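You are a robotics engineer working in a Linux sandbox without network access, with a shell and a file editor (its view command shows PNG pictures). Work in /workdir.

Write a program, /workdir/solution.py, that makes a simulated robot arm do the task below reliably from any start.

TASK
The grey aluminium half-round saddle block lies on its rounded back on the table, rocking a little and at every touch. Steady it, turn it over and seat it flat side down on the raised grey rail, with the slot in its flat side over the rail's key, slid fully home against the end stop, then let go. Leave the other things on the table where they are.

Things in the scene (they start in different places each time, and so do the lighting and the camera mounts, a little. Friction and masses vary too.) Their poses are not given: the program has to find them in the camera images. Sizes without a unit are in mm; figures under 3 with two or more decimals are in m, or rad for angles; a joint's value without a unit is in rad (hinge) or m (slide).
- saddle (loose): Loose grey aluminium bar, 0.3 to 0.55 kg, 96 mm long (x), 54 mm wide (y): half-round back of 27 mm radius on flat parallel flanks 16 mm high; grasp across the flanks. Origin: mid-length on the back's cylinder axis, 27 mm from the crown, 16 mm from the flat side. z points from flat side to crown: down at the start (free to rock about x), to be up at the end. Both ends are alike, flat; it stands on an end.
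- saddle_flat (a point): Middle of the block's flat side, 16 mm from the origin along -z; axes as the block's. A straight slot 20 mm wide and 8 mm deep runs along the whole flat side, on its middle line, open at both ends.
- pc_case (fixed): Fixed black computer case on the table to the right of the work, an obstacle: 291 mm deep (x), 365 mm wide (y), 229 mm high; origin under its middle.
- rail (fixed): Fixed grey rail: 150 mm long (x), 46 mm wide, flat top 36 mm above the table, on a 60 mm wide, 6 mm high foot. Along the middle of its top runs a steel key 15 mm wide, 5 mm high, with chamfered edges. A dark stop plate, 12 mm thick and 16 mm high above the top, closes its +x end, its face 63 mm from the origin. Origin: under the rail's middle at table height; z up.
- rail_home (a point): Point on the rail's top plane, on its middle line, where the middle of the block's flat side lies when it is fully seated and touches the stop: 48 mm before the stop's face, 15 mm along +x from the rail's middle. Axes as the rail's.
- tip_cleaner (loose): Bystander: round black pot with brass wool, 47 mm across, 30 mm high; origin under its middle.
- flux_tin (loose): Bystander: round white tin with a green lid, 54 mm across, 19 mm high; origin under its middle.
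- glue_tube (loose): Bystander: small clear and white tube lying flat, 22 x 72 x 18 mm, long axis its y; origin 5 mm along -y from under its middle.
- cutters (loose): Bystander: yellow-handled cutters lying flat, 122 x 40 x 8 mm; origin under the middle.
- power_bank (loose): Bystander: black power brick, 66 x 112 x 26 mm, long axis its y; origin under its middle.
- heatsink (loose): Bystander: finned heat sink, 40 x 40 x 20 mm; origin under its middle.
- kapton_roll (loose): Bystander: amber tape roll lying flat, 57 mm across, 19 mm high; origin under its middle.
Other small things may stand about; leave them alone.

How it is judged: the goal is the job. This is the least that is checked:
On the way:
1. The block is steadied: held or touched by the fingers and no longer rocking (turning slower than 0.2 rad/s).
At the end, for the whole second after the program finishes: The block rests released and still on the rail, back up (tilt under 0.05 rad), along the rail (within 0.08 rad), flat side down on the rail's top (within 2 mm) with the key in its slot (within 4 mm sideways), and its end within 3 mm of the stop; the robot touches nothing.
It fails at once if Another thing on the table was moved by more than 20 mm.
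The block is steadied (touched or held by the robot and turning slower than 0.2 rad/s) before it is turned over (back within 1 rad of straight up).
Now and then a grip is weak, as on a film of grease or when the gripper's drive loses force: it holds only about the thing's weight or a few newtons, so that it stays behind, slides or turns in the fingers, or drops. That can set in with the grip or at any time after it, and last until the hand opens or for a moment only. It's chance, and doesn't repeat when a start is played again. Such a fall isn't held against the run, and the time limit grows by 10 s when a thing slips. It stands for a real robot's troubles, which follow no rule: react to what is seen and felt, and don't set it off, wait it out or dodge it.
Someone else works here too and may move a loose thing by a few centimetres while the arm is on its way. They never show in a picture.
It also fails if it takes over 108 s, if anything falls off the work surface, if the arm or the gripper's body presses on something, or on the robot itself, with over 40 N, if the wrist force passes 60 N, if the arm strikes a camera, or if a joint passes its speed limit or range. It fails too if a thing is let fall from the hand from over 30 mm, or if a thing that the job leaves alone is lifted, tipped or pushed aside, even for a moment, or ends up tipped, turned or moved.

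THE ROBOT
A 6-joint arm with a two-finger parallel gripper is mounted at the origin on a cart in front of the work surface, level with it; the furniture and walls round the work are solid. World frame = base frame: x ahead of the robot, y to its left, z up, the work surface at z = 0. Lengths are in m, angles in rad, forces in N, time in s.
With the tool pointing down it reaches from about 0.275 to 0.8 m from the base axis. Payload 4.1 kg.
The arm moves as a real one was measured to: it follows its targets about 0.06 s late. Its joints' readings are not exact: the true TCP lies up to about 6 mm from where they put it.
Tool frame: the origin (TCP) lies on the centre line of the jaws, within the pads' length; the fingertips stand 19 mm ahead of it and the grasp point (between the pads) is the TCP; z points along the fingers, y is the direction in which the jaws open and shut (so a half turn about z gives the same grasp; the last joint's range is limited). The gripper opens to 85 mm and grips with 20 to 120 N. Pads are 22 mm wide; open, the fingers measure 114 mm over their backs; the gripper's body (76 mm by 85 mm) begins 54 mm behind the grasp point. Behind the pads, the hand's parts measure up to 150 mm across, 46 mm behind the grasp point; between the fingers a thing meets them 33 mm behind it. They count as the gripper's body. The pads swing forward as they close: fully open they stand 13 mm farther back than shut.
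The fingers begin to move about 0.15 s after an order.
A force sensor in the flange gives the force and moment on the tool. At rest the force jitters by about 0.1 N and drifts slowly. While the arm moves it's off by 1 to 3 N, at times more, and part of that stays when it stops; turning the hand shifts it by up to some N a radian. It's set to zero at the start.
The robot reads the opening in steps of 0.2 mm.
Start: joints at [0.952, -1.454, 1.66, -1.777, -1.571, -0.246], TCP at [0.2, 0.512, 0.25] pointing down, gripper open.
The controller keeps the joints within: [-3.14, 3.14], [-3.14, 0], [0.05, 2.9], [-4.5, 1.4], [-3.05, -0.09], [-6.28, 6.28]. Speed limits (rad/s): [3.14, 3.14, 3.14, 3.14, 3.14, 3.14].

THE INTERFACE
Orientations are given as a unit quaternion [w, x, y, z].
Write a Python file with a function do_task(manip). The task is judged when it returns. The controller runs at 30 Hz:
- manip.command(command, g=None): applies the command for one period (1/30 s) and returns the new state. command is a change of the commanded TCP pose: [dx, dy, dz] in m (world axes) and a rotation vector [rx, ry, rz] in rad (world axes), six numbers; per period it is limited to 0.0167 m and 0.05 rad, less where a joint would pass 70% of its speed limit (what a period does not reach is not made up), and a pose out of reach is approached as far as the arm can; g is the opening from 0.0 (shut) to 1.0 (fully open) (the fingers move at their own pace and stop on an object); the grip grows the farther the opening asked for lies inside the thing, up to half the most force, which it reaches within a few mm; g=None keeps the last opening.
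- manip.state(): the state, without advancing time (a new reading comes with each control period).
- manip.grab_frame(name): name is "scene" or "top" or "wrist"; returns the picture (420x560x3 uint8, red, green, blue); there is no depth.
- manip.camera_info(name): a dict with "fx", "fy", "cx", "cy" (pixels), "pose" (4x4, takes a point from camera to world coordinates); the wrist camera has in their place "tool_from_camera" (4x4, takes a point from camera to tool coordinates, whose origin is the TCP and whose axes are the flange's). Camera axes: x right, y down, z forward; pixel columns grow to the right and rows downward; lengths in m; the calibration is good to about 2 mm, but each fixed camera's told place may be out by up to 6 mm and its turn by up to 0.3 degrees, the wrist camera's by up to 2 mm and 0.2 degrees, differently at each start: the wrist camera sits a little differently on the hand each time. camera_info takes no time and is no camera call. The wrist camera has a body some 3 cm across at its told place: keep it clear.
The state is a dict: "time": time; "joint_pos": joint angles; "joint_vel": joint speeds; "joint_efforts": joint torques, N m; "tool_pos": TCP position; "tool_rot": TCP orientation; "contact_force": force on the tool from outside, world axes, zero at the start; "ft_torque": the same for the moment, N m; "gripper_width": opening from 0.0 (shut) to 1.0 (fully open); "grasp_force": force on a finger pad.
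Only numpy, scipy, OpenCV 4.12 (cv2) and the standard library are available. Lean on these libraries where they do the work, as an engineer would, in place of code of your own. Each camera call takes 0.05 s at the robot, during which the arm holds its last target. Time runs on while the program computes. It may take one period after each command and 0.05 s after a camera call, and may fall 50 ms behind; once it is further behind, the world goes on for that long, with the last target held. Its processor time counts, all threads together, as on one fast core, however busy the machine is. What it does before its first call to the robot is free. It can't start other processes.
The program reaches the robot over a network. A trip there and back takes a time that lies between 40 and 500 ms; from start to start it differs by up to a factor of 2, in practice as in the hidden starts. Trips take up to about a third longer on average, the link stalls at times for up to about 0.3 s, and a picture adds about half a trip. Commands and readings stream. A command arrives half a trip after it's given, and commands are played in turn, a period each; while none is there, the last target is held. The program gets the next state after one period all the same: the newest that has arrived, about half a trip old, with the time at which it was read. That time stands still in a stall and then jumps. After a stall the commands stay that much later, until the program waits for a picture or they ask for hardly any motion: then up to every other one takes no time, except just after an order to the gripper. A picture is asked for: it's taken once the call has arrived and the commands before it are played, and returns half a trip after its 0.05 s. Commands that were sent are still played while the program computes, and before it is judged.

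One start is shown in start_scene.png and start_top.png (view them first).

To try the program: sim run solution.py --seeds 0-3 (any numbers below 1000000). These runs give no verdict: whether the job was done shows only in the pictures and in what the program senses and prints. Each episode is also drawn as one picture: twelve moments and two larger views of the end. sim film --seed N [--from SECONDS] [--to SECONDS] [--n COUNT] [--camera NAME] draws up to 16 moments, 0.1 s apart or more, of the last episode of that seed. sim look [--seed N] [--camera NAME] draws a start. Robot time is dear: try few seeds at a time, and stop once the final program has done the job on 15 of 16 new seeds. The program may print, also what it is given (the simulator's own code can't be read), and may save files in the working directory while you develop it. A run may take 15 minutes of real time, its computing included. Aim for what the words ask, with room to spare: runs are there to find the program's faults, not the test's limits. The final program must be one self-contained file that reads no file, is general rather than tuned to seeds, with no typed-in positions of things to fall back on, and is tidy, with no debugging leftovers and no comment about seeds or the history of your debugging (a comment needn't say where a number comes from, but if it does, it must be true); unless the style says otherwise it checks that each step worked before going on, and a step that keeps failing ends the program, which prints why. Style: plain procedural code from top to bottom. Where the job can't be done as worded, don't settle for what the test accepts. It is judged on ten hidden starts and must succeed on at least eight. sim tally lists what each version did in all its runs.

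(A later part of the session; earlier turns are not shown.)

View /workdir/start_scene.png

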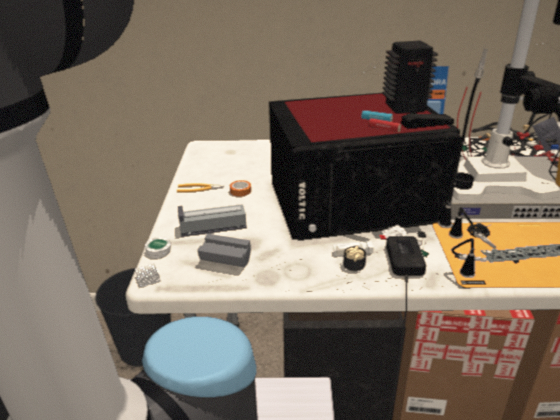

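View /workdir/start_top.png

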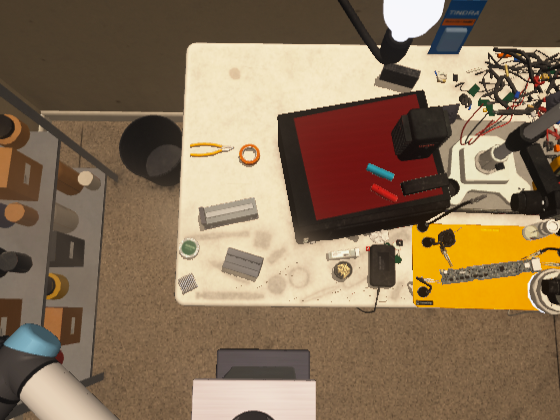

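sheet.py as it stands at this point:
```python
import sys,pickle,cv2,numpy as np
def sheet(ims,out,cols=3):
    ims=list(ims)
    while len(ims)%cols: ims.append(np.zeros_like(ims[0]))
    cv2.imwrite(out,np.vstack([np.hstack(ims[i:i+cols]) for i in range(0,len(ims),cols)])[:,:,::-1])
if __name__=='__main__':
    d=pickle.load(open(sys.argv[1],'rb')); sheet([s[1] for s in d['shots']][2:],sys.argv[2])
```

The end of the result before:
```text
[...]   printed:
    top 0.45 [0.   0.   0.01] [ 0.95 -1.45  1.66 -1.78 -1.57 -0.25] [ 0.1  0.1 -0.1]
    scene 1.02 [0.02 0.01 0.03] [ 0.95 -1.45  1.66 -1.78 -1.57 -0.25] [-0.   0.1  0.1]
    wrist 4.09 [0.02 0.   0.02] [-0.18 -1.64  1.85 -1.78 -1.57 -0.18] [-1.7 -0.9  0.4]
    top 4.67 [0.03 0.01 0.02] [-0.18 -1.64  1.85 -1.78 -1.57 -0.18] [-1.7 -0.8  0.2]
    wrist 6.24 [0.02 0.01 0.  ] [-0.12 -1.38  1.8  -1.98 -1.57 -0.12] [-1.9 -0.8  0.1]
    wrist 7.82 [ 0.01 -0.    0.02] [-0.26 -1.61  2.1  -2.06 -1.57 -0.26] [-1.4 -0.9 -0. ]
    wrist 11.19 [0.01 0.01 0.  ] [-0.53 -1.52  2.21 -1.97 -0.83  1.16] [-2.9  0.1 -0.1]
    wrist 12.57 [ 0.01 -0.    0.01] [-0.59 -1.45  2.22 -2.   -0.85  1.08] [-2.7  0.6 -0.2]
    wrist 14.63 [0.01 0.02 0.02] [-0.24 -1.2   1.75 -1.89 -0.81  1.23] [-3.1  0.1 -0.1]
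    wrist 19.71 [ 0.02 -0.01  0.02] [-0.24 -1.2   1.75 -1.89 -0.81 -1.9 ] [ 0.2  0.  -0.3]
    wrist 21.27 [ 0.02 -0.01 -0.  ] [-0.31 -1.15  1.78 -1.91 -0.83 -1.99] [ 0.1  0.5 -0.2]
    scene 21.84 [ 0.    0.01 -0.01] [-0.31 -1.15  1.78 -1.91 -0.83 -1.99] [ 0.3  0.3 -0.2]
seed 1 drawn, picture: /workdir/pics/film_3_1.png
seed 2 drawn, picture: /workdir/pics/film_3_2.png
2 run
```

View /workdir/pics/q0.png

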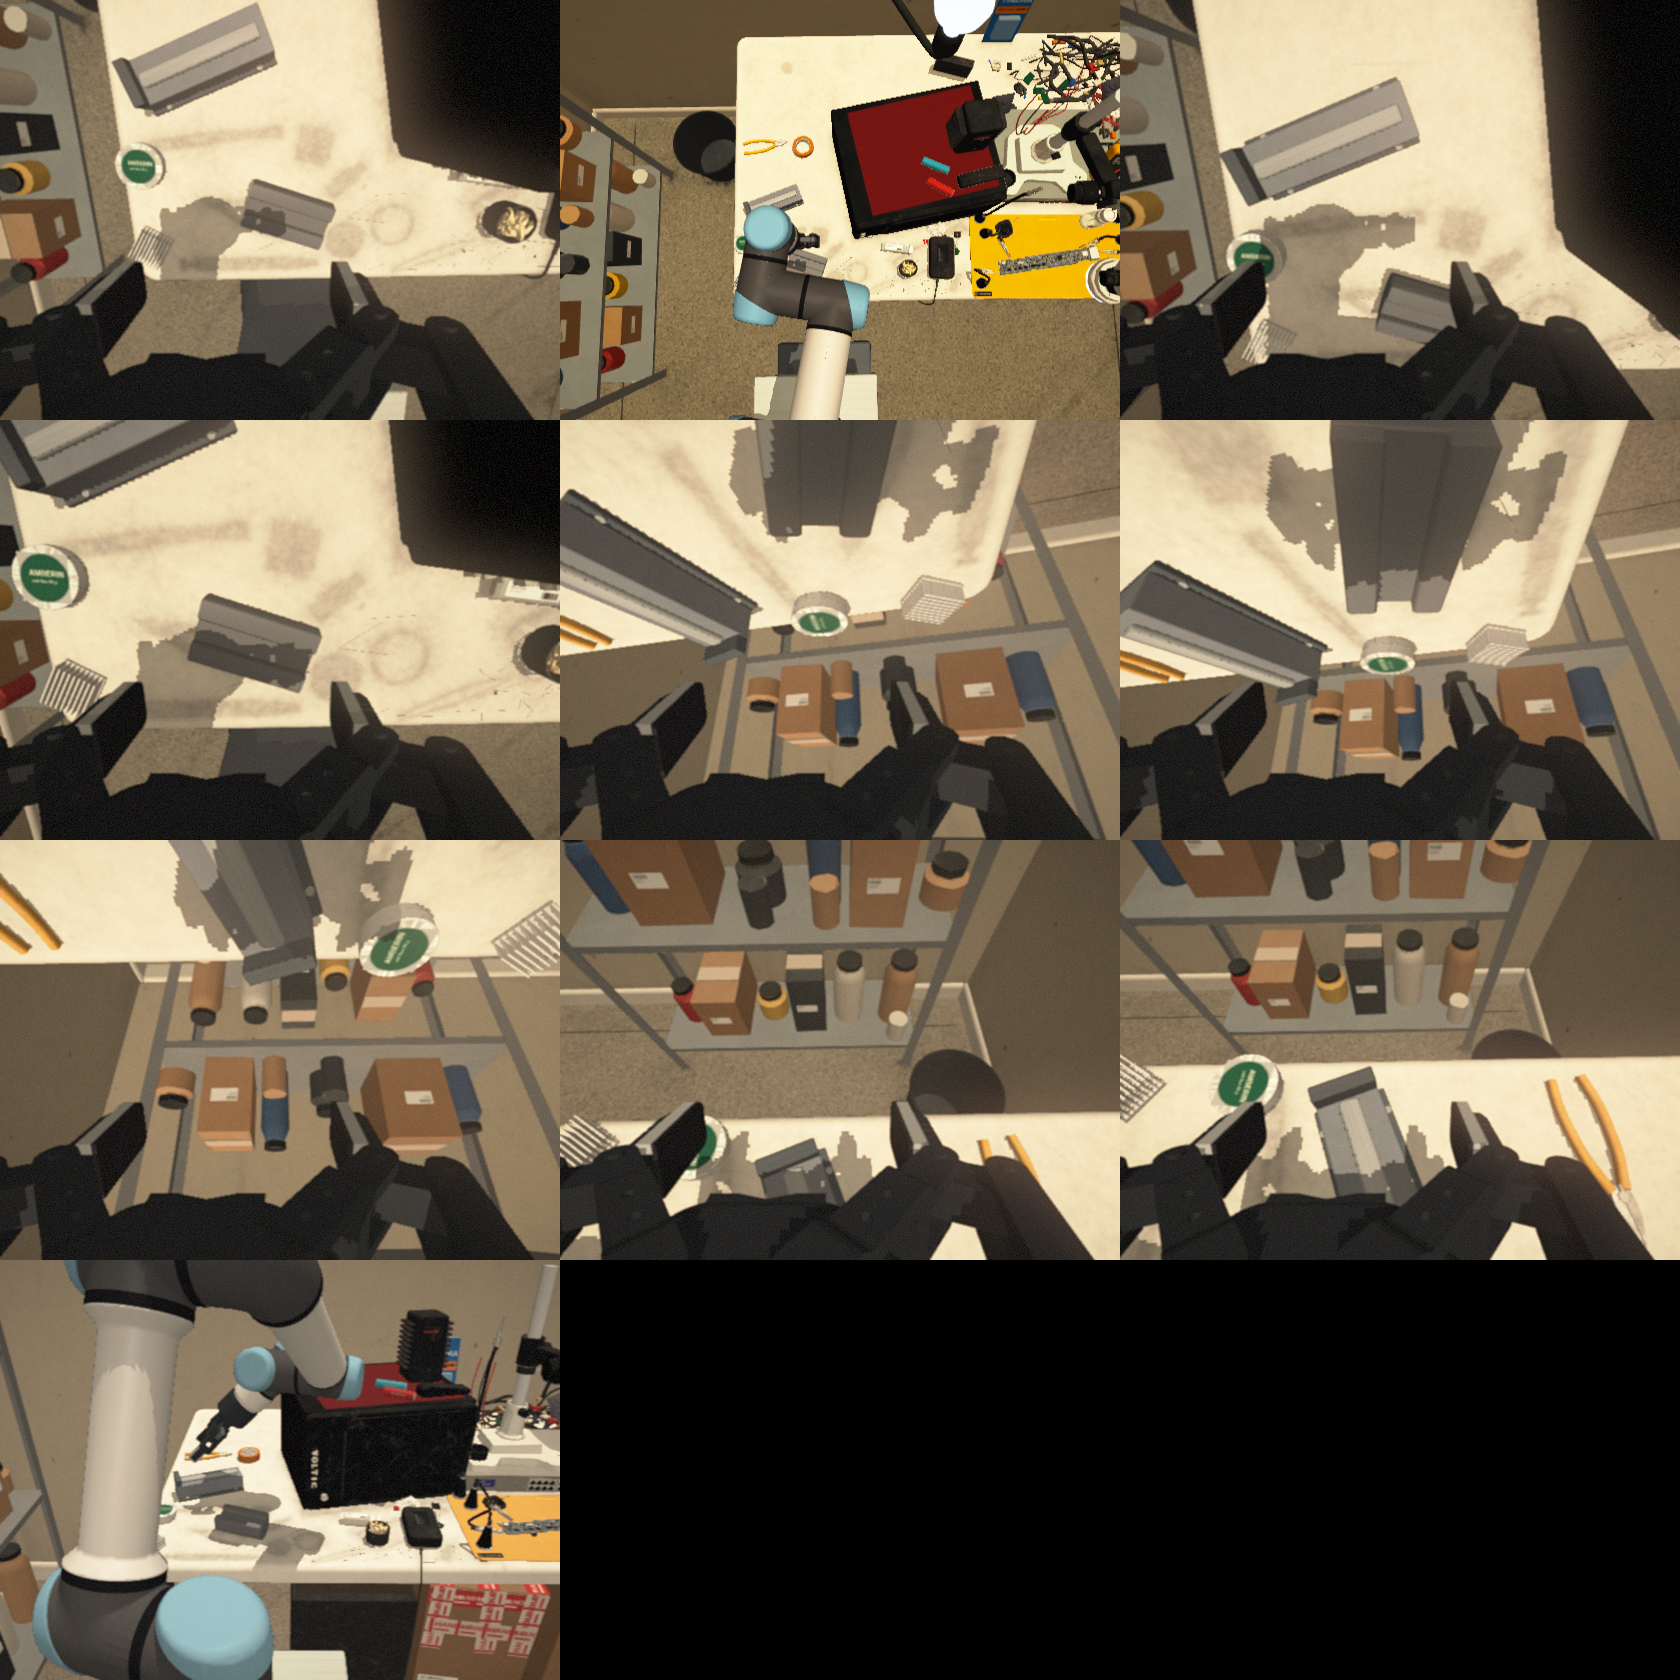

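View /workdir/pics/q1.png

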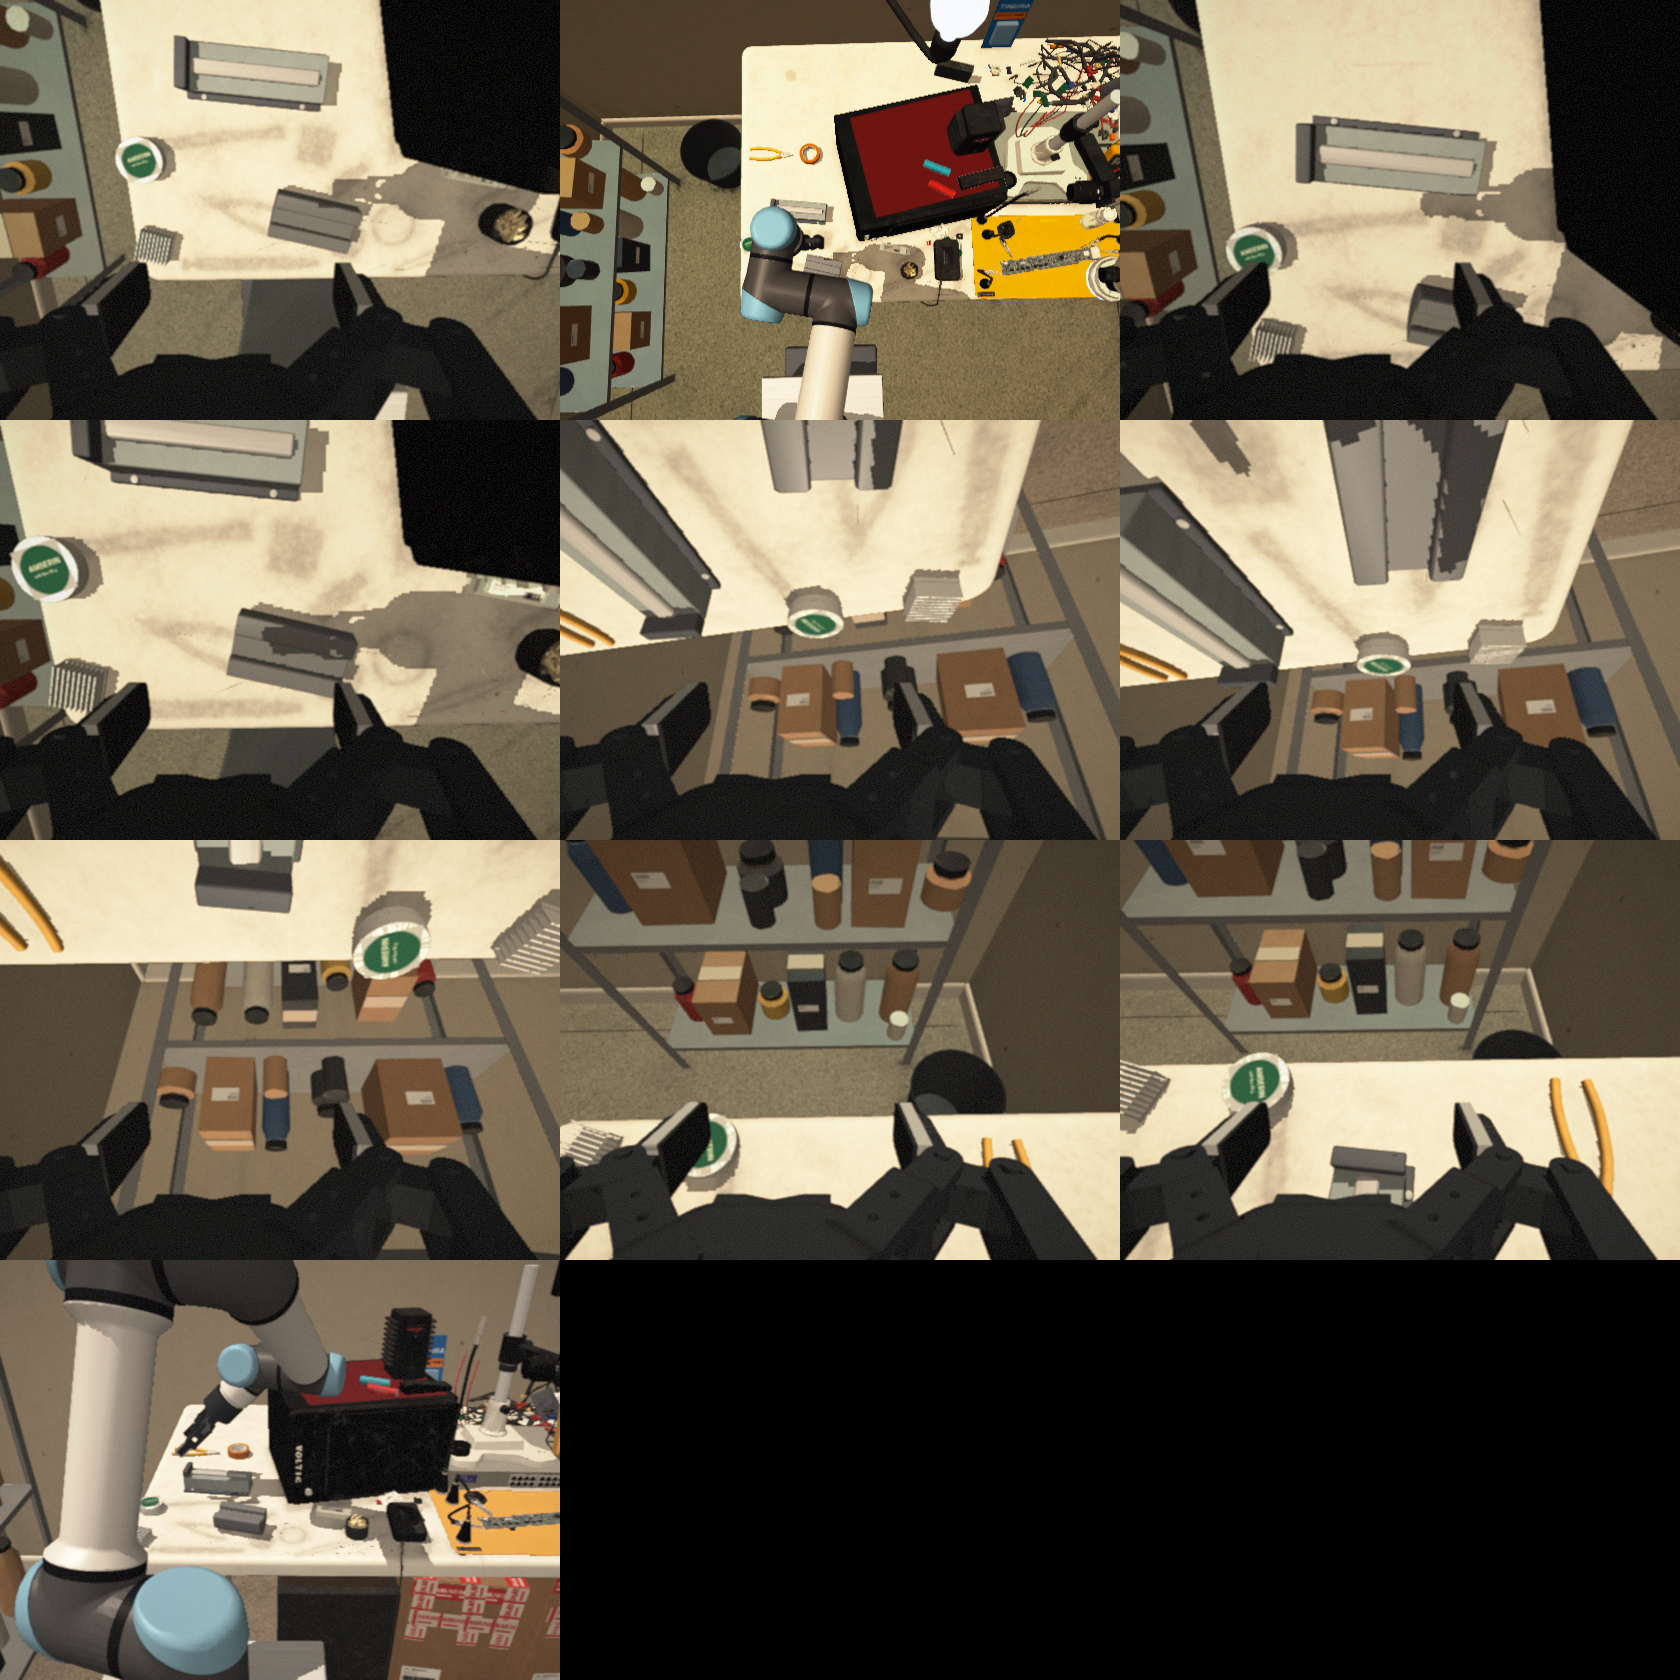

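```bash
cd /workdir; cat > t1.py <<'E'
import pickle,glob,cv2,numpy as np
from sheet import sheet
out=[];z=[]
for f in sorted(glob.glob('d/q_*')):
    d=pickle.load(open(f,'rb'))
    for k in (0,2,5,7):
        im=d['shots'][k][1].astype(np.float32)
        g=cv2.GaussianBlur(im,(0,0),1.0)+4
        c=np.log(g[...,0]/g[...,2])
        out.append(cv2.applyColorMap(np.clip((c+.15)/.6*255,0,255).astype(np.uint8),cv2.COLORMAP_JET)[:,:,::-1])
    z.append(cv2.resize(d['shots'][4][1][60:220,90:360],None,fx=3,fy=3,interpolation=cv2.INTER_NEAREST))
    z.append(cv2.resize(d['shots'][5][1][140:300,130:400],None,fx=3,fy=3,interpolation=cv2.INTER_NEAREST))
    print(d['shots'][5][1][100:104,250:254].reshape(-1,3).mean(0), d['shots'][5][1][220:230,270:280].reshape(-1,3).mean(0), d['shots'][5][1][220:230,270:280].reshape(-1,3).std(0))
sheet(out,'pics/a.png',4); sheet(z,'pics/b.png',2)
E
python3 t1.py
```

View /workdir/pics/a.png

View /workdir/pics/b.png

```text
[235.0625 217.0625 176.5625] [107.01  98.41  85.33] [18.10275946 16.75236998 14.9947024 ]
[228.5   210.    170.625] [71.67 67.11 59.38] [14.99070045 13.96344871 12.49142106]
```

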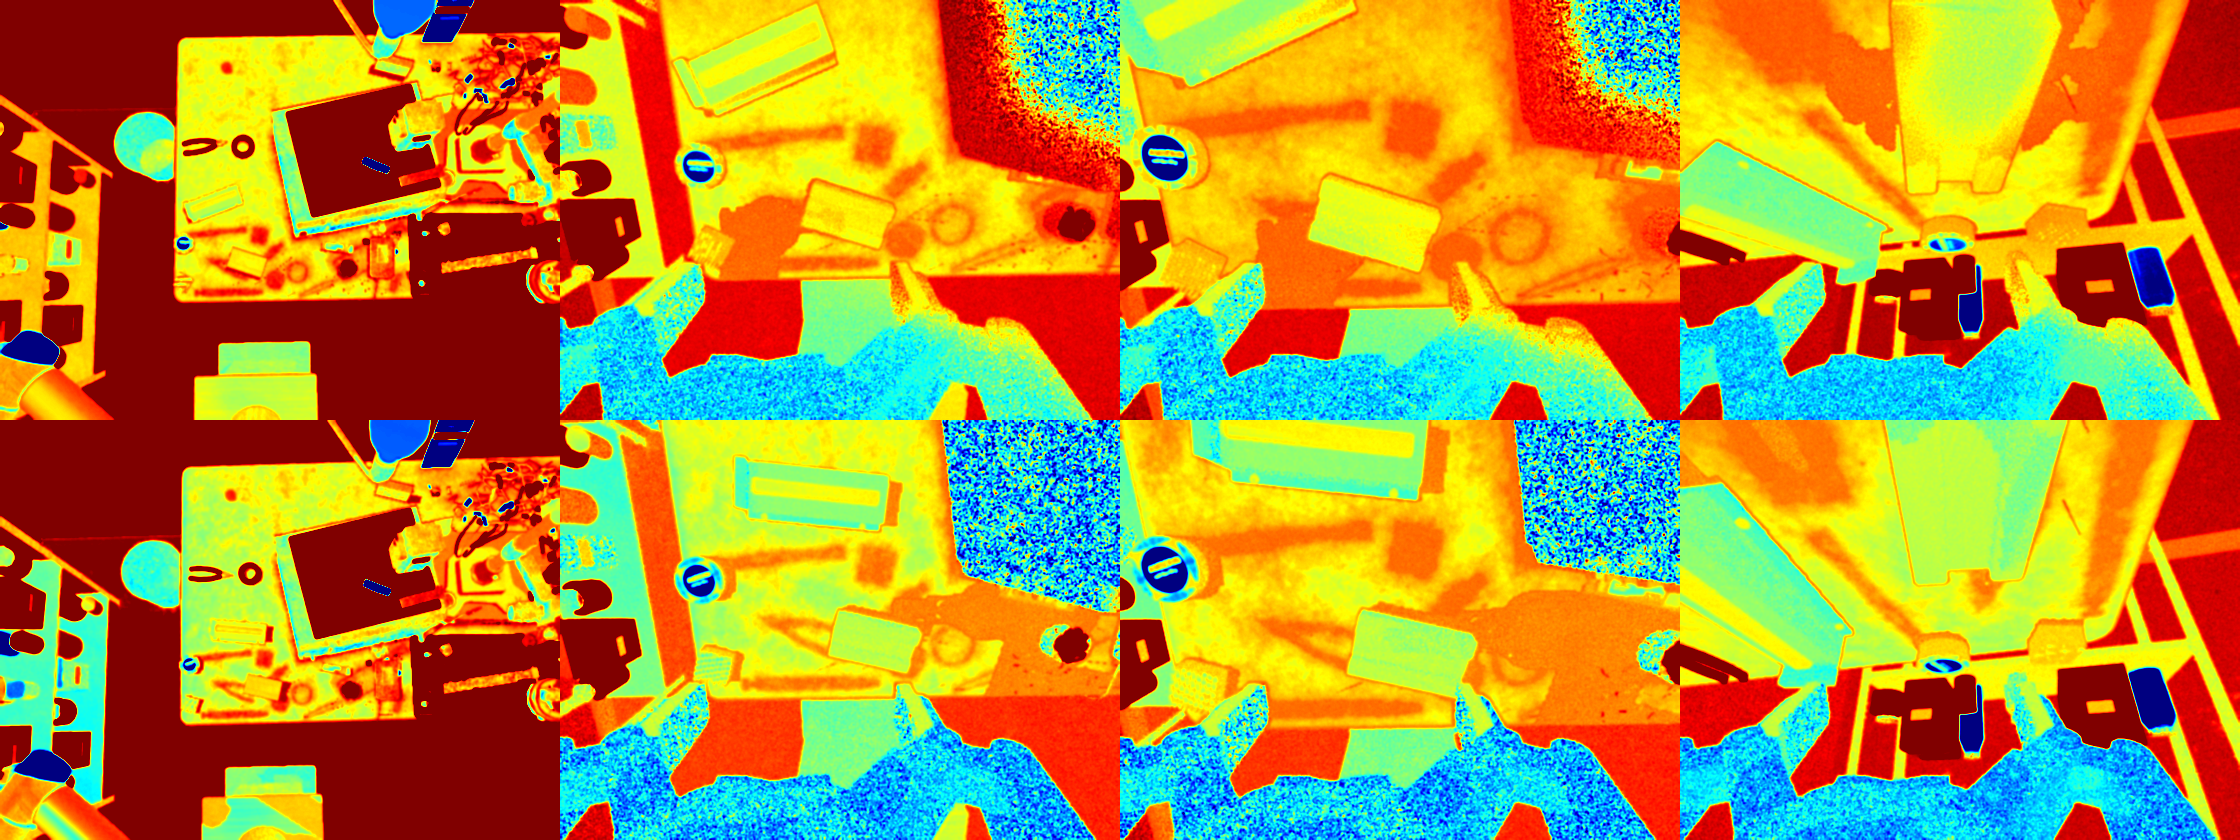

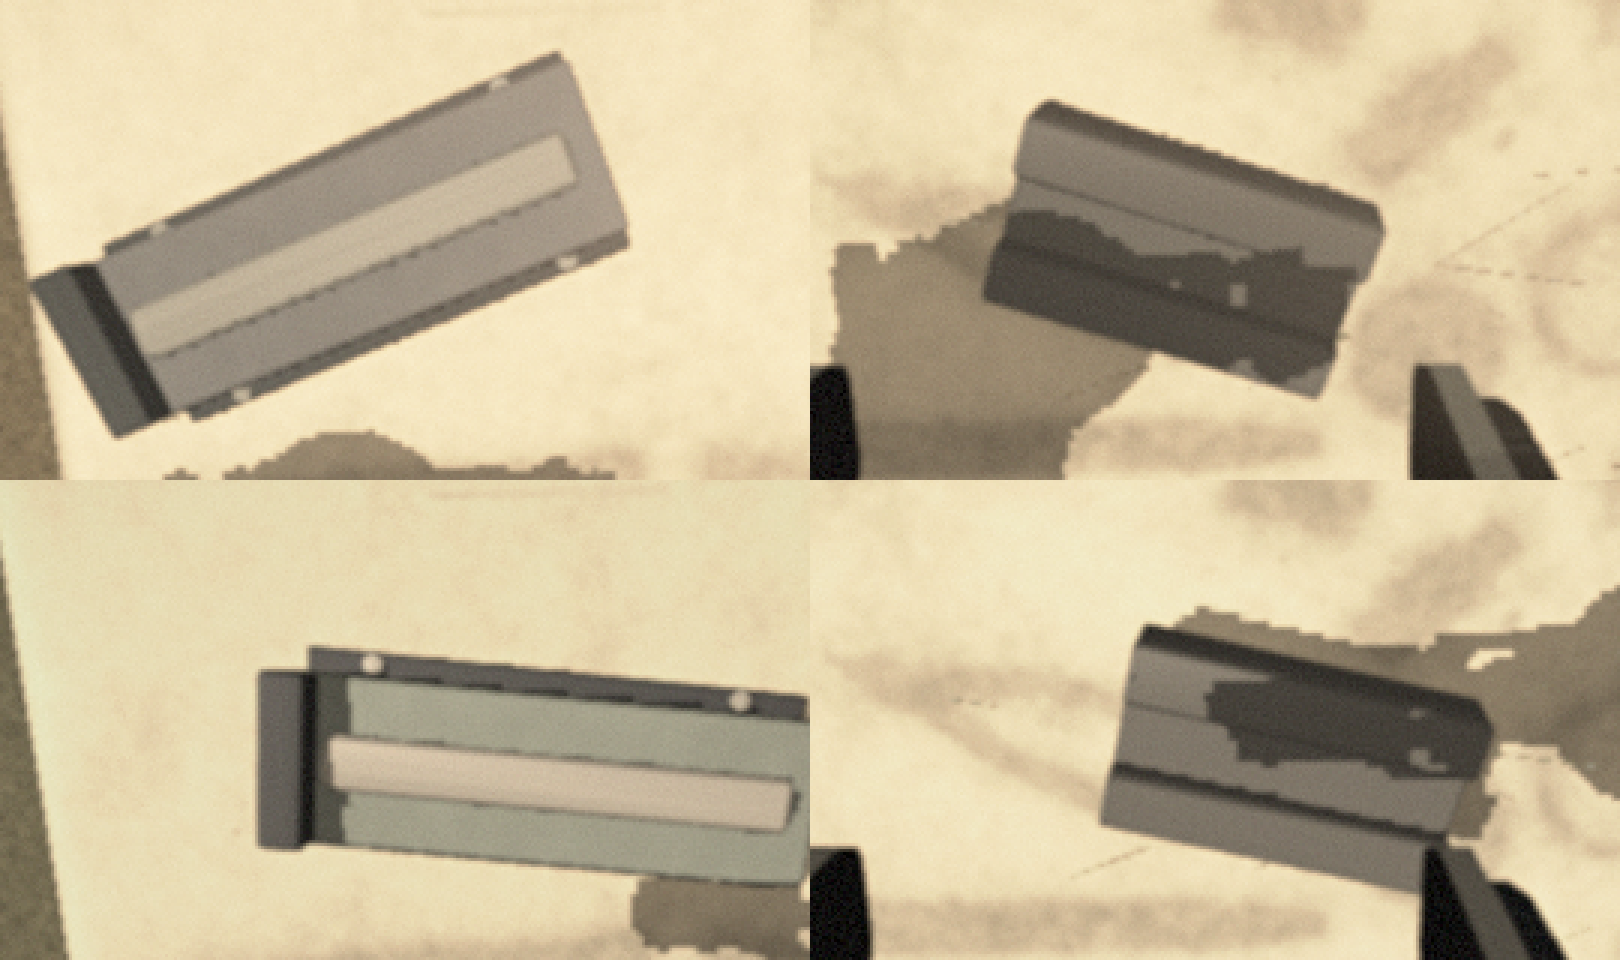

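```bash
cd /workdir; cat > vis.py <<'E'
import cv2
import numpy as np
from scipy.spatial.transform import Rotation

cv2.setNumThreads(1)
PI = np.pi

# Block and rail sizes.
HALF_LENGTH, RADIUS, FLANK = 0.048, 0.027, 0.016
SLOT_HALF, SLOT_DEPTH = 0.010, 0.008
RAIL_TOP, STOP_FACE = 0.036, 0.063
CASE_SIZE = np.array([0.291, 0.365, 0.229])

# How the block can rest: pitch about its y axis, and the height of its origin.
RESTS = {"back": (PI, RADIUS), "end": (-PI / 2, HALF_LENGTH), "flat": (0.0, FLANK)}


# ---------------------------------------------------------------- geometry

def frame(position, yaw=0.0, pitch=0.0):
    """4x4 pose: turned by yaw about z, then by pitch about its own y."""
    cy, sy, cp, sp = np.cos(yaw), np.sin(yaw), np.cos(pitch), np.sin(pitch)
    pose = np.eye(4)
    pose[:3, :3] = [[cy * cp, -sy, cy * sp], [sy * cp, cy, sy * sp], [-sp, 0, cp]]
    pose[:3, 3] = position
    return pose


def hand_frame(hand):
    """TCP pose for hand = (x, y, z, yaw, tilt). The jaws' axis is level; at tilt 0 the
    fingers point down, and a positive tilt leans the hand to its camera's side."""
    return frame(hand[:3], hand[3], hand[4]) @ np.diag([1.0, -1.0, -1.0, 1.0])


def apply(pose, points):
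    return np.asarray(points) @ pose[:3, :3].T + pose[:3, 3]


def wrap(angle):
    return (angle + PI) % (2 * PI) - PI


def yaw_of(pose):
    return np.arctan2(-pose[0, 1], pose[1, 1])


def pitch_of(pose):
    return np.arctan2(-pose[2, 0], pose[2, 2])


def grid(*axes):
    return np.stack(np.meshgrid(*axes, indexing="ij"), -1).reshape(-1, len(axes))


def prism(x0, x1, outline):
    """Planes (normal, offset) of a convex, anticlockwise y-z outline drawn out along x."""
    outline = np.array(outline)
    side = np.roll(outline, -1, 0) - outline
    normal = np.c_[side[:, 1], -side[:, 0]] / np.linalg.norm(side, axis=1)[:, None]
    sides = np.c_[np.zeros(len(side)), normal, (normal * outline).sum(1)]
    return np.vstack([sides, [1, 0, 0, x1], [-1, 0, 0, -x0]])


def box(x0, x1, y0, y1, z0, z1):
    return prism(x0, x1, [(y0, z0), (y1, z0), (y1, z1), (y0, z1)])


def along(corners, spacing=0.004):
    """Rows of (point, direction) spread along a polyline."""
    rows = []
    for a, b in zip(np.array(corners[:-1]), np.array(corners[1:])):
        length = np.linalg.norm(b - a)
        count = max(1, round(length / spacing))
        share = (np.arange(count)[:, None] + 0.5) / count
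        rows.append(np.c_[a + share * (b - a), np.tile((b - a) / length, (count, 1))])
    return np.vstack(rows)


def prism_edges(x0, x1, outline, sharp):
    """Edges of both end faces, and the lengthwise ones through the sharp corners."""
    ends = [along([(x, y, z) for y, z in outline]) for x in (x0, x1)]
    return np.vstack(ends + [along([(x0, y, z), (x1, y, z)], 0.005) for y, z in sharp])


def block_model():
    arc = [(RADIUS * np.cos(a), RADIUS * np.sin(a)) for a in np.linspace(0, PI, 19)]
    floor = SLOT_DEPTH - FLANK
    sharp = [(-RADIUS, -FLANK), (-SLOT_HALF, -FLANK), (-SLOT_HALF, floor),
             (SLOT_HALF, floor), (SLOT_HALF, -FLANK), (RADIUS, -FLANK)]
    ends = -HALF_LENGTH, HALF_LENGTH
    solids = [prism(*ends, arc[::2] + [(-RADIUS, floor), (RADIUS, floor)]),
              box(*ends, -RADIUS, -SLOT_HALF, -FLANK, 0), box(*ends, SLOT_HALF, RADIUS, -FLANK, 0)]
    return {"edges": prism_edges(*ends, arc + sharp + arc[:1], sharp), "solids": solids, "round": True}


def rail_model():
    parts = [(-0.075, 0.075, 0.030, 0.0, 0.006), (-0.075, STOP_FACE, 0.023, 0.006, RAIL_TOP),
             (-0.065, STOP_FACE, 0.0075, RAIL_TOP, 0.0405), (STOP_FACE, 0.075, 0.023, 0.006, 0.052)]
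    edges, solids = [], []
    for x0, x1, half, z0, z1 in parts:
        outline = [(-half, z0), (-half, z1), (half, z1), (half, z0)]
        edges.append(prism_edges(x0, x1, outline, outline if z0 == 0 else outline[1:3]))
        solids.append(box(x0, x1, -half, half, z0, z1))
    return {"edges": np.vstack(edges), "solids": solids, "round": False}


def gripper_solids(opening):
    """What the gripper hides from its own camera, in tool coordinates."""
    half = opening / 2 - 0.0015
    tip = 0.022 - 0.013 * (opening / 0.085) ** 2
    solids = [box(-0.04, 0.023, -0.08, 0.08, -0.1, -0.06)]
    for y0, y1 in ((half, 0.09), (-0.09, -half)):
        solids.append(box(-0.022, 0.022, y0 - 0.006, y1 + 0.006, -0.07, tip - 0.046))
    for y0, y1 in ((half, half + 0.018), (-half - 0.018, -half)):
        solids.append(box(-0.014, 0.014, y0, y1, -0.07, tip))
    return solids


BLOCK, RAIL = block_model(), rail_model()


# ---------------------------------------------------------------- vision

def make_view(picture, info, pose, screens):
    """A picture prepared for fitting. screens: (solids, pose) of what may hide things."""
    red, green, blue = cv2.split(picture.astype(np.float32))
    light = (red + green + blue) / 3
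    table = light > np.percentile(light, 90)
    # Zero on the table, lit or shaded; positive on the cooler grey of the metal parts.
    cool = blue - red * np.median(blue[table] / red[table])
    layers = cv2.merge([cv2.GaussianBlur(light, (0, 0), 0.7), 3 * cv2.GaussianBlur(cool, (0, 0), 1.2)])
    return {"layers": layers, "white": np.median(light[table]), "pose": pose, "screens": screens,
            "focal": np.array([info["fx"], info["fy"]]), "centre": np.array([info["cx"], info["cy"]])}


def project(view, points):
    local = (points - view["pose"][:3, 3]) @ view["pose"][:3, :3]
    return local[..., :2] / np.maximum(local[..., 2:], 0.01) * view["focal"] + view["centre"]


def unproject(view, pixels, height):
    rays = np.c_[(pixels - view["centre"]) / view["focal"], np.ones(len(pixels))] @ view["pose"][:3, :3].T
    eye = view["pose"][:3, 3]
    return eye + rays * (height - eye[2]) / rays[:, 2:]


def in_picture(view, pixels, margin=3):
    size = np.array(view["layers"].shape[1::-1])
    return np.all((pixels > margin) & (pixels < size - 1 - margin), axis=-1)


def hidden(points, eye, solids, pose):
    """Which points have one of the convex solids between them and the eye."""
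    inverse = np.linalg.inv(pose)
    points = apply(inverse, points)
    rays = apply(inverse, eye) - points
    result = np.zeros(len(points), bool)
    for planes in solids:
        rate = rays @ planes[:, :3].T + 1e-12
        crossing = (planes[:, 3] - 0.0002 - points @ planes[:, :3].T) / rate
        result |= np.where(rate < 0, crossing, 0).max(1).clip(0) < np.where(rate > 0, crossing, 1).min(1)
    return result


def visible_edges(view, model, pose, screened=True):
    """World points on the edges the camera should see, and the edges' normals in the picture."""
    edges, eye = model["edges"], view["pose"][:3, 3]
    if model["round"]:
        _, y, z = apply(np.linalg.inv(pose), eye)
        spread = np.arccos(min(1.0, RADIUS / np.hypot(y, z)))
        for angle in np.arctan2(z, y) + np.array([-spread, spread]):
            if np.sin(angle) > 0:
                rim = RADIUS * np.cos(angle), RADIUS * np.sin(angle)
                edges = np.vstack([edges, along([(-HALF_LENGTH, *rim), (HALF_LENGTH, *rim)])])
    points, directions = apply(pose, edges[:, :3]), edges[:, 3:] @ pose[:3, :3].T
    pixels = project(view, points)
    step = project(view, points + 0.001 * directions) - pixels
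    length = np.linalg.norm(step, axis=1)
    keep = ~hidden(points, eye, model["solids"], pose) & (length > 0.35 * length.max())
    if screened:
        keep &= in_picture(view, pixels)
        for solids, place in view["screens"]:
            keep &= ~hidden(points, eye, solids, place)
    return points[keep], np.c_[-step[keep, 1], step[keep, 0]] / length[keep, None]


def edge_offsets(view, pixels, normals, reach):
    """Distance along each normal to the likeliest edge within reach, and its contrast (0 to 1)."""
    steps = np.arange(-reach - 2, reach + 3, dtype=np.float32)
    profile = 0
    for shift in (-1.5, 0.0, 1.5):
        at = (pixels + shift * normals[:, ::-1] * [1, -1])[:, None] + steps[:, None] * normals[:, None]
        profile = profile + cv2.remap(view["layers"], at.astype(np.float32), None, cv2.INTER_LINEAR,
                                      borderMode=cv2.BORDER_REPLICATE) / 3
    slope = np.linalg.norm(profile[:, 2:] - profile[:, :-2], axis=2)
    before, middle, after = slope[:, :-2], slope[:, 1:-1], slope[:, 2:]
    contrast = np.clip((middle - 3) / (profile[:, 2:-2, 0] + 20) / 0.25, 0, 1)
    contrast *= (middle >= before) & (middle >= after)
    place = steps[2:-2] + 0.5 * (after - before) / np.maximum(2 * middle - before - after, 1e-3)
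    best = np.arange(len(pixels)), np.argmax(contrast * np.exp(-np.minimum(place / reach, 9) ** 2), axis=1)
    return np.clip(place[best], -reach, reach), contrast[best]


def refine(views, model, pose, slack, reaches):
    """Slides the model's edges onto the pictures' edges. slack: how far the pose may be out,
    along and about its own axes. Returns the pose and the share of its edges that were seen."""
    start, slack = pose, np.array(slack)
    for turn, reach in enumerate(reaches):
        if turn % 3 == 0:
            seen = [(view, *visible_edges(view, model, pose)) for view in views]
            seen = [(view, apply(np.linalg.inv(pose), points), normals) for view, points, normals in seen]
            if min(len(local) for _, local, _ in seen) < 20:
                return pose, 0.0
        drift = np.linalg.inv(start) @ pose
        rows = [np.diag(1 / slack)]
        errors = [-np.r_[drift[:3, 3], Rotation.from_matrix(drift[:3, :3]).as_rotvec()] / slack]
        support = []
        for view, local, normals in seen:
            points = apply(pose, local)
            pixels = project(view, points)
            offset, contrast = edge_offsets(view, pixels, normals, reach)
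            nudged = project(view, points[:, None] + 1e-4 * pose[:3, :3].T)
            shift = np.einsum("nak,nk->na", nudged - pixels[:, None], normals) / 1e-4
            weight = 0.5 * np.sqrt(contrast) / (1 + (offset / (0.4 * reach)) ** 2)
            rows.append(np.c_[shift, np.cross(local, shift)] * weight[:, None])
            errors.append(offset * weight)
            support.append(np.sqrt(contrast) * np.exp(-(offset / 2) ** 2))
        change = np.linalg.lstsq(np.vstack(rows), np.concatenate(errors), rcond=None)[0]
        move = frame(change[:3])
        move[:3, :3] = Rotation.from_rotvec(change[3:]).as_matrix()
        pose = pose @ move
    return pose, np.concatenate(support).mean()


def edge_maps(view, spread):
    """For 8 directions: is there an edge across that direction within spread pixels?"""
    dx, dy = (cv2.Sobel(view["layers"], cv2.CV_32F, *order, scale=0.25) for order in ((1, 0), (0, 1)))
    xx, yy, xy = (cv2.blur(p[..., 0] + p[..., 1], (3, 3)) for p in (dx * dx, dy * dy, dx * dy))
    contrast = np.clip((np.sqrt(np.abs(xx + yy)) - 4) / (view["layers"][..., 0] + 20) / 0.25, 0, 1)
    cos, sin = (part / (xx + yy + 1) for part in (xx - yy, 2 * xy))
    kernel = cv2.getStructuringElement(cv2.MORPH_ELLIPSE, (2 * (spread // 2) + 1,) * 2)
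    maps = []
    for angle in np.arange(8) * PI / 4:
        match = np.clip(3 * (cos * float(np.cos(angle)) + sin * float(np.sin(angle))) - 1.7, 0, 1)
        maps.append(cv2.blur(cv2.dilate(contrast * match, kernel), (spread | 1,) * 2))
    return np.array(maps)


def search(view, model, trials, spacing, slack, count=5):
    """Best fit among trials, a list of (pose, shifts of it in the world about spacing apart)."""
    trials = [(pose, shifts) for pose, shifts in trials if len(shifts)]
    if not trials:
        return None, 0.0
    distance = np.linalg.norm(trials[0][0][:3, 3] + trials[0][1].mean(0) - view["pose"][:3, 3])
    spread = int(np.clip(1.3 * spacing * view["focal"][0] / distance, 3, 11))
    maps = edge_maps(view, spread)
    limit = np.array(maps.shape[:0:-1]) - 1
    ranked = []
    for pose, shifts in trials:
        middle = shifts.mean(0)
        points, normals = visible_edges(view, model, frame(middle) @ pose, screened=False)
        points, normals = points[::2] - middle, normals[::2]
        bins = np.round(np.arctan2(normals[:, 1], normals[:, 0]) * 8 / PI).astype(int) % 8
        pixels = np.clip(project(view, points + shifts[:, None]) + 0.5, 0, limit).astype(int)
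        scores = maps[bins, pixels[..., 1], pixels[..., 0]].sum(1) / (len(points) + 10)
        ranked.append((scores.max(), frame(shifts[scores.argmax()]) @ pose))
    ranked.sort(key=lambda item: -item[0])
    reaches = [spread, spread, (spread + 3) // 2, 3, 3, 2]
    return max((refine([view], model, pose, slack, reaches) for _, pose in ranked[:count]), key=lambda fit: fit[1])
E
cat > t2.py <<'E'
import pickle,glob,time
from vis import *
from sheet import sheet
def mkview(d,k):
    n,im,cur,st=d['shots'][k]; info=d['info'][n]
    if n=='wrist':
        H=hand_frame(cur); return make_view(im,info,H@info['tool_from_camera'],[(gripper_solids(st['gripper_width']*.085),H)]),im
    return make_view(im,info,info['pose'],[]),im
def draw(im,view,fits,Z=3,size=(140,105)):
    big=cv2.resize(im,None,fx=Z,fy=Z,interpolation=cv2.INTER_CUBIC)
    for m,p in fits:
        pts,n=visible_edges(view,m,p)
        for q in project(view,pts): cv2.circle(big,tuple(int(v) for v in np.round((q+.5)*Z-.5)),1,(255,0,0),-1)
    c=project(view,fits[0][1][:3,3]); c=np.clip(c,size,np.array([560,420])-size).astype(int)
    return big[(c[1]-size[1])*Z:(c[1]+size[1])*Z,(c[0]-size[0])*Z:(c[0]+size[0])*Z]
def desc(p): return np.round(p[:3,3]*1e3,1),np.round(Rotation.from_matrix(p[:3,:3]).as_euler('ZYX',degrees=True),1)
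if __name__=='__main__':
  out=[]
  for f in sorted(glob.glob('d/q_*')):
    d=pickle.load(open(f,'rb'))
    v,im=mkview(d,0); t=time.process_time()
    g=grid(np.arange(-.06,.06,.005),np.arange(-.06,.06,.005),[0])
    R,s=search(v,RAIL,[(frame([.62,.08,0],y),g) for y in np.arange(0,2*PI,PI/24)],.005,[.01,.01,1e-4,1e-3,1e-3,.1]); print('rail',desc(R),s,time.process_time()-t)
    B,s=search(v,BLOCK,[(frame([.47,.0,.027],y,PI),g) for y in np.arange(0,PI,PI/24)],.005,[.01,.01,1e-4,1e-3,1e-3,.1]); print('blk',desc(B),s,time.process_time()-t)
    for k in (2,4,5,6,7,8):
        v,im=mkview(d,k)
        for m,P in ((RAIL,R),(BLOCK,B)):
            t=time.process_time()
            p,s=search(v,m,[(P@frame([0,0,0],y),g/3) for y in (-.05,0,.05)],.003,[.01,.01,.01,.01 if m is RAIL else .2,.01,.1])
            p,s=refine([v],m,p,[.01,.01,.01,.01 if m is RAIL else .2,.01,.1],[2,2,2])
            print(k,m is RAIL,desc(p),round(s,2),round(time.process_time()-t,3))
            if (k,m is RAIL) in ((4,True),(5,False),(7,False)): out.append(draw(im,v,[(m,p)]))
  sheet([out[i] for i in (0,3,1,4,2,5)],'pics/a.png',2)
E
python3 t2.py
```

View /workdir/pics/a.png

```text
rail (array([601.4, 113.5,  -0. ]), array([110.5,  -0. ,   0. ])) 0.9120123 0.4910160940000001
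blk (array([435.9,  25.1,  27. ]), array([-110.7,    0. , -180. ])) 0.7157865 0.6767114700000001
2 True (array([601.1, 114.6,  -1.5]), array([111.7,  -0. ,   0.3])) 0.8 0.083
2 False (array([439.2,  24.8,  34.2]), array([-108. ,   -0. ,  169.4])) 0.66 0.069
4 True (array([ 6.016e+02,  1.132e+02, -1.000e-01]), array([ 1.117e+02, -0.000e+00, -1.000e-01])) 0.73 0.09
4 False (array([438.8,  20.8,  28.5]), array([-107.8,   -0. , -174.5])) 0.76 0.073
5 True (array([6.019e+02, 1.147e+02, 2.000e-01]), array([ 1.115e+02,  1.000e-01, -1.000e-01])) 0.65 0.1
5 False (array([438.7,  22.2,  25.8]), array([-108. ,    0. , -175.1])) 0.72 0.069
6 True (array([609.9, 116.1,   0.7]), array([111.4,   0. ,  -0.6])) 0.73 0.075
6 False (array([450.9,  41.6,  27.1]), array([-108.5,   -0. , -178.1])) 0.36 0.057
7 True (array([606.8, 111.5,   3.2]), array([ 1.113e+02,  1.000e-01, -5.000e-01])) 0.67 0.089
7 False (array([444.4,  21.7,  27.6]), array([-108.4,    0.2, -174.9])) 0.54 0.071
8 True (array([591.4, 101.9,  -0. ]), array([113.4,  -0. ,   0. ])) 0.0 0.048
8 False (array([415.9,   5.1,  27. ]), array([-107.8,    0. , -180. ])) 0.0 0.037
rail (array([597.7,  55. ,   0. ]), array([83.7,  0. ,  0. ])) 0.84775776 0.4624863030000004
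blk (array([439.6,  -7.9,  27. ]), array([-104.3,    0. ,  180. ])) 0.7567213 0.6335517790000003
2 True (array([ 5.877e+02,  5.890e+01, -2.000e-01]), array([84.6,  0.1,  0.7])) 0.85 0.074
2 False (array([428.6,  -7.4,  25. ]), array([-103.4,   -0.4, -173.1])) 0.83 0.071
4 True (array([588.1,  57.6,   0. ]), array([84.5,  0. , -0.5])) 0.83 0.086
4 False (array([428.4,  -8.8,  26. ]), array([-1.035e+02, -1.000e-01, -1.743e+02])) 0.71 0.071
5 True (array([588.3,  59.3,  -2. ]), array([84.2,  0.1,  0.3])) 0.73 0.081
5 False (array([429.5,  -7.3,  24.9]), array([-103.4,   -0.2, -174.4])) 0.84 0.061
6 True (array([594. ,  73.1,   1.4]), array([84.1, -0. , -0.1])) 0.73 0.067
6 False (array([436.3,  10.4,  27. ]), array([-104.3,    0. ,  180. ])) 0.0 0.047
7 True (array([592.7,  61.1,   1.7]), array([83.9,  0.1, -0.2])) 0.68 0.079
7 False (array([436.4,  10.7,  26.9]), array([-103.6,    0.2,  172.4])) 0.74 0.072
8 True (array([581. ,  63.3,   0. ]), array([80.9,  0. ,  0. ])) 0.0 0.047
8 False (array([419.6, -27.9,  27. ]), array([-101.4,    0. ,  180. ])) 0.0 0.035
```

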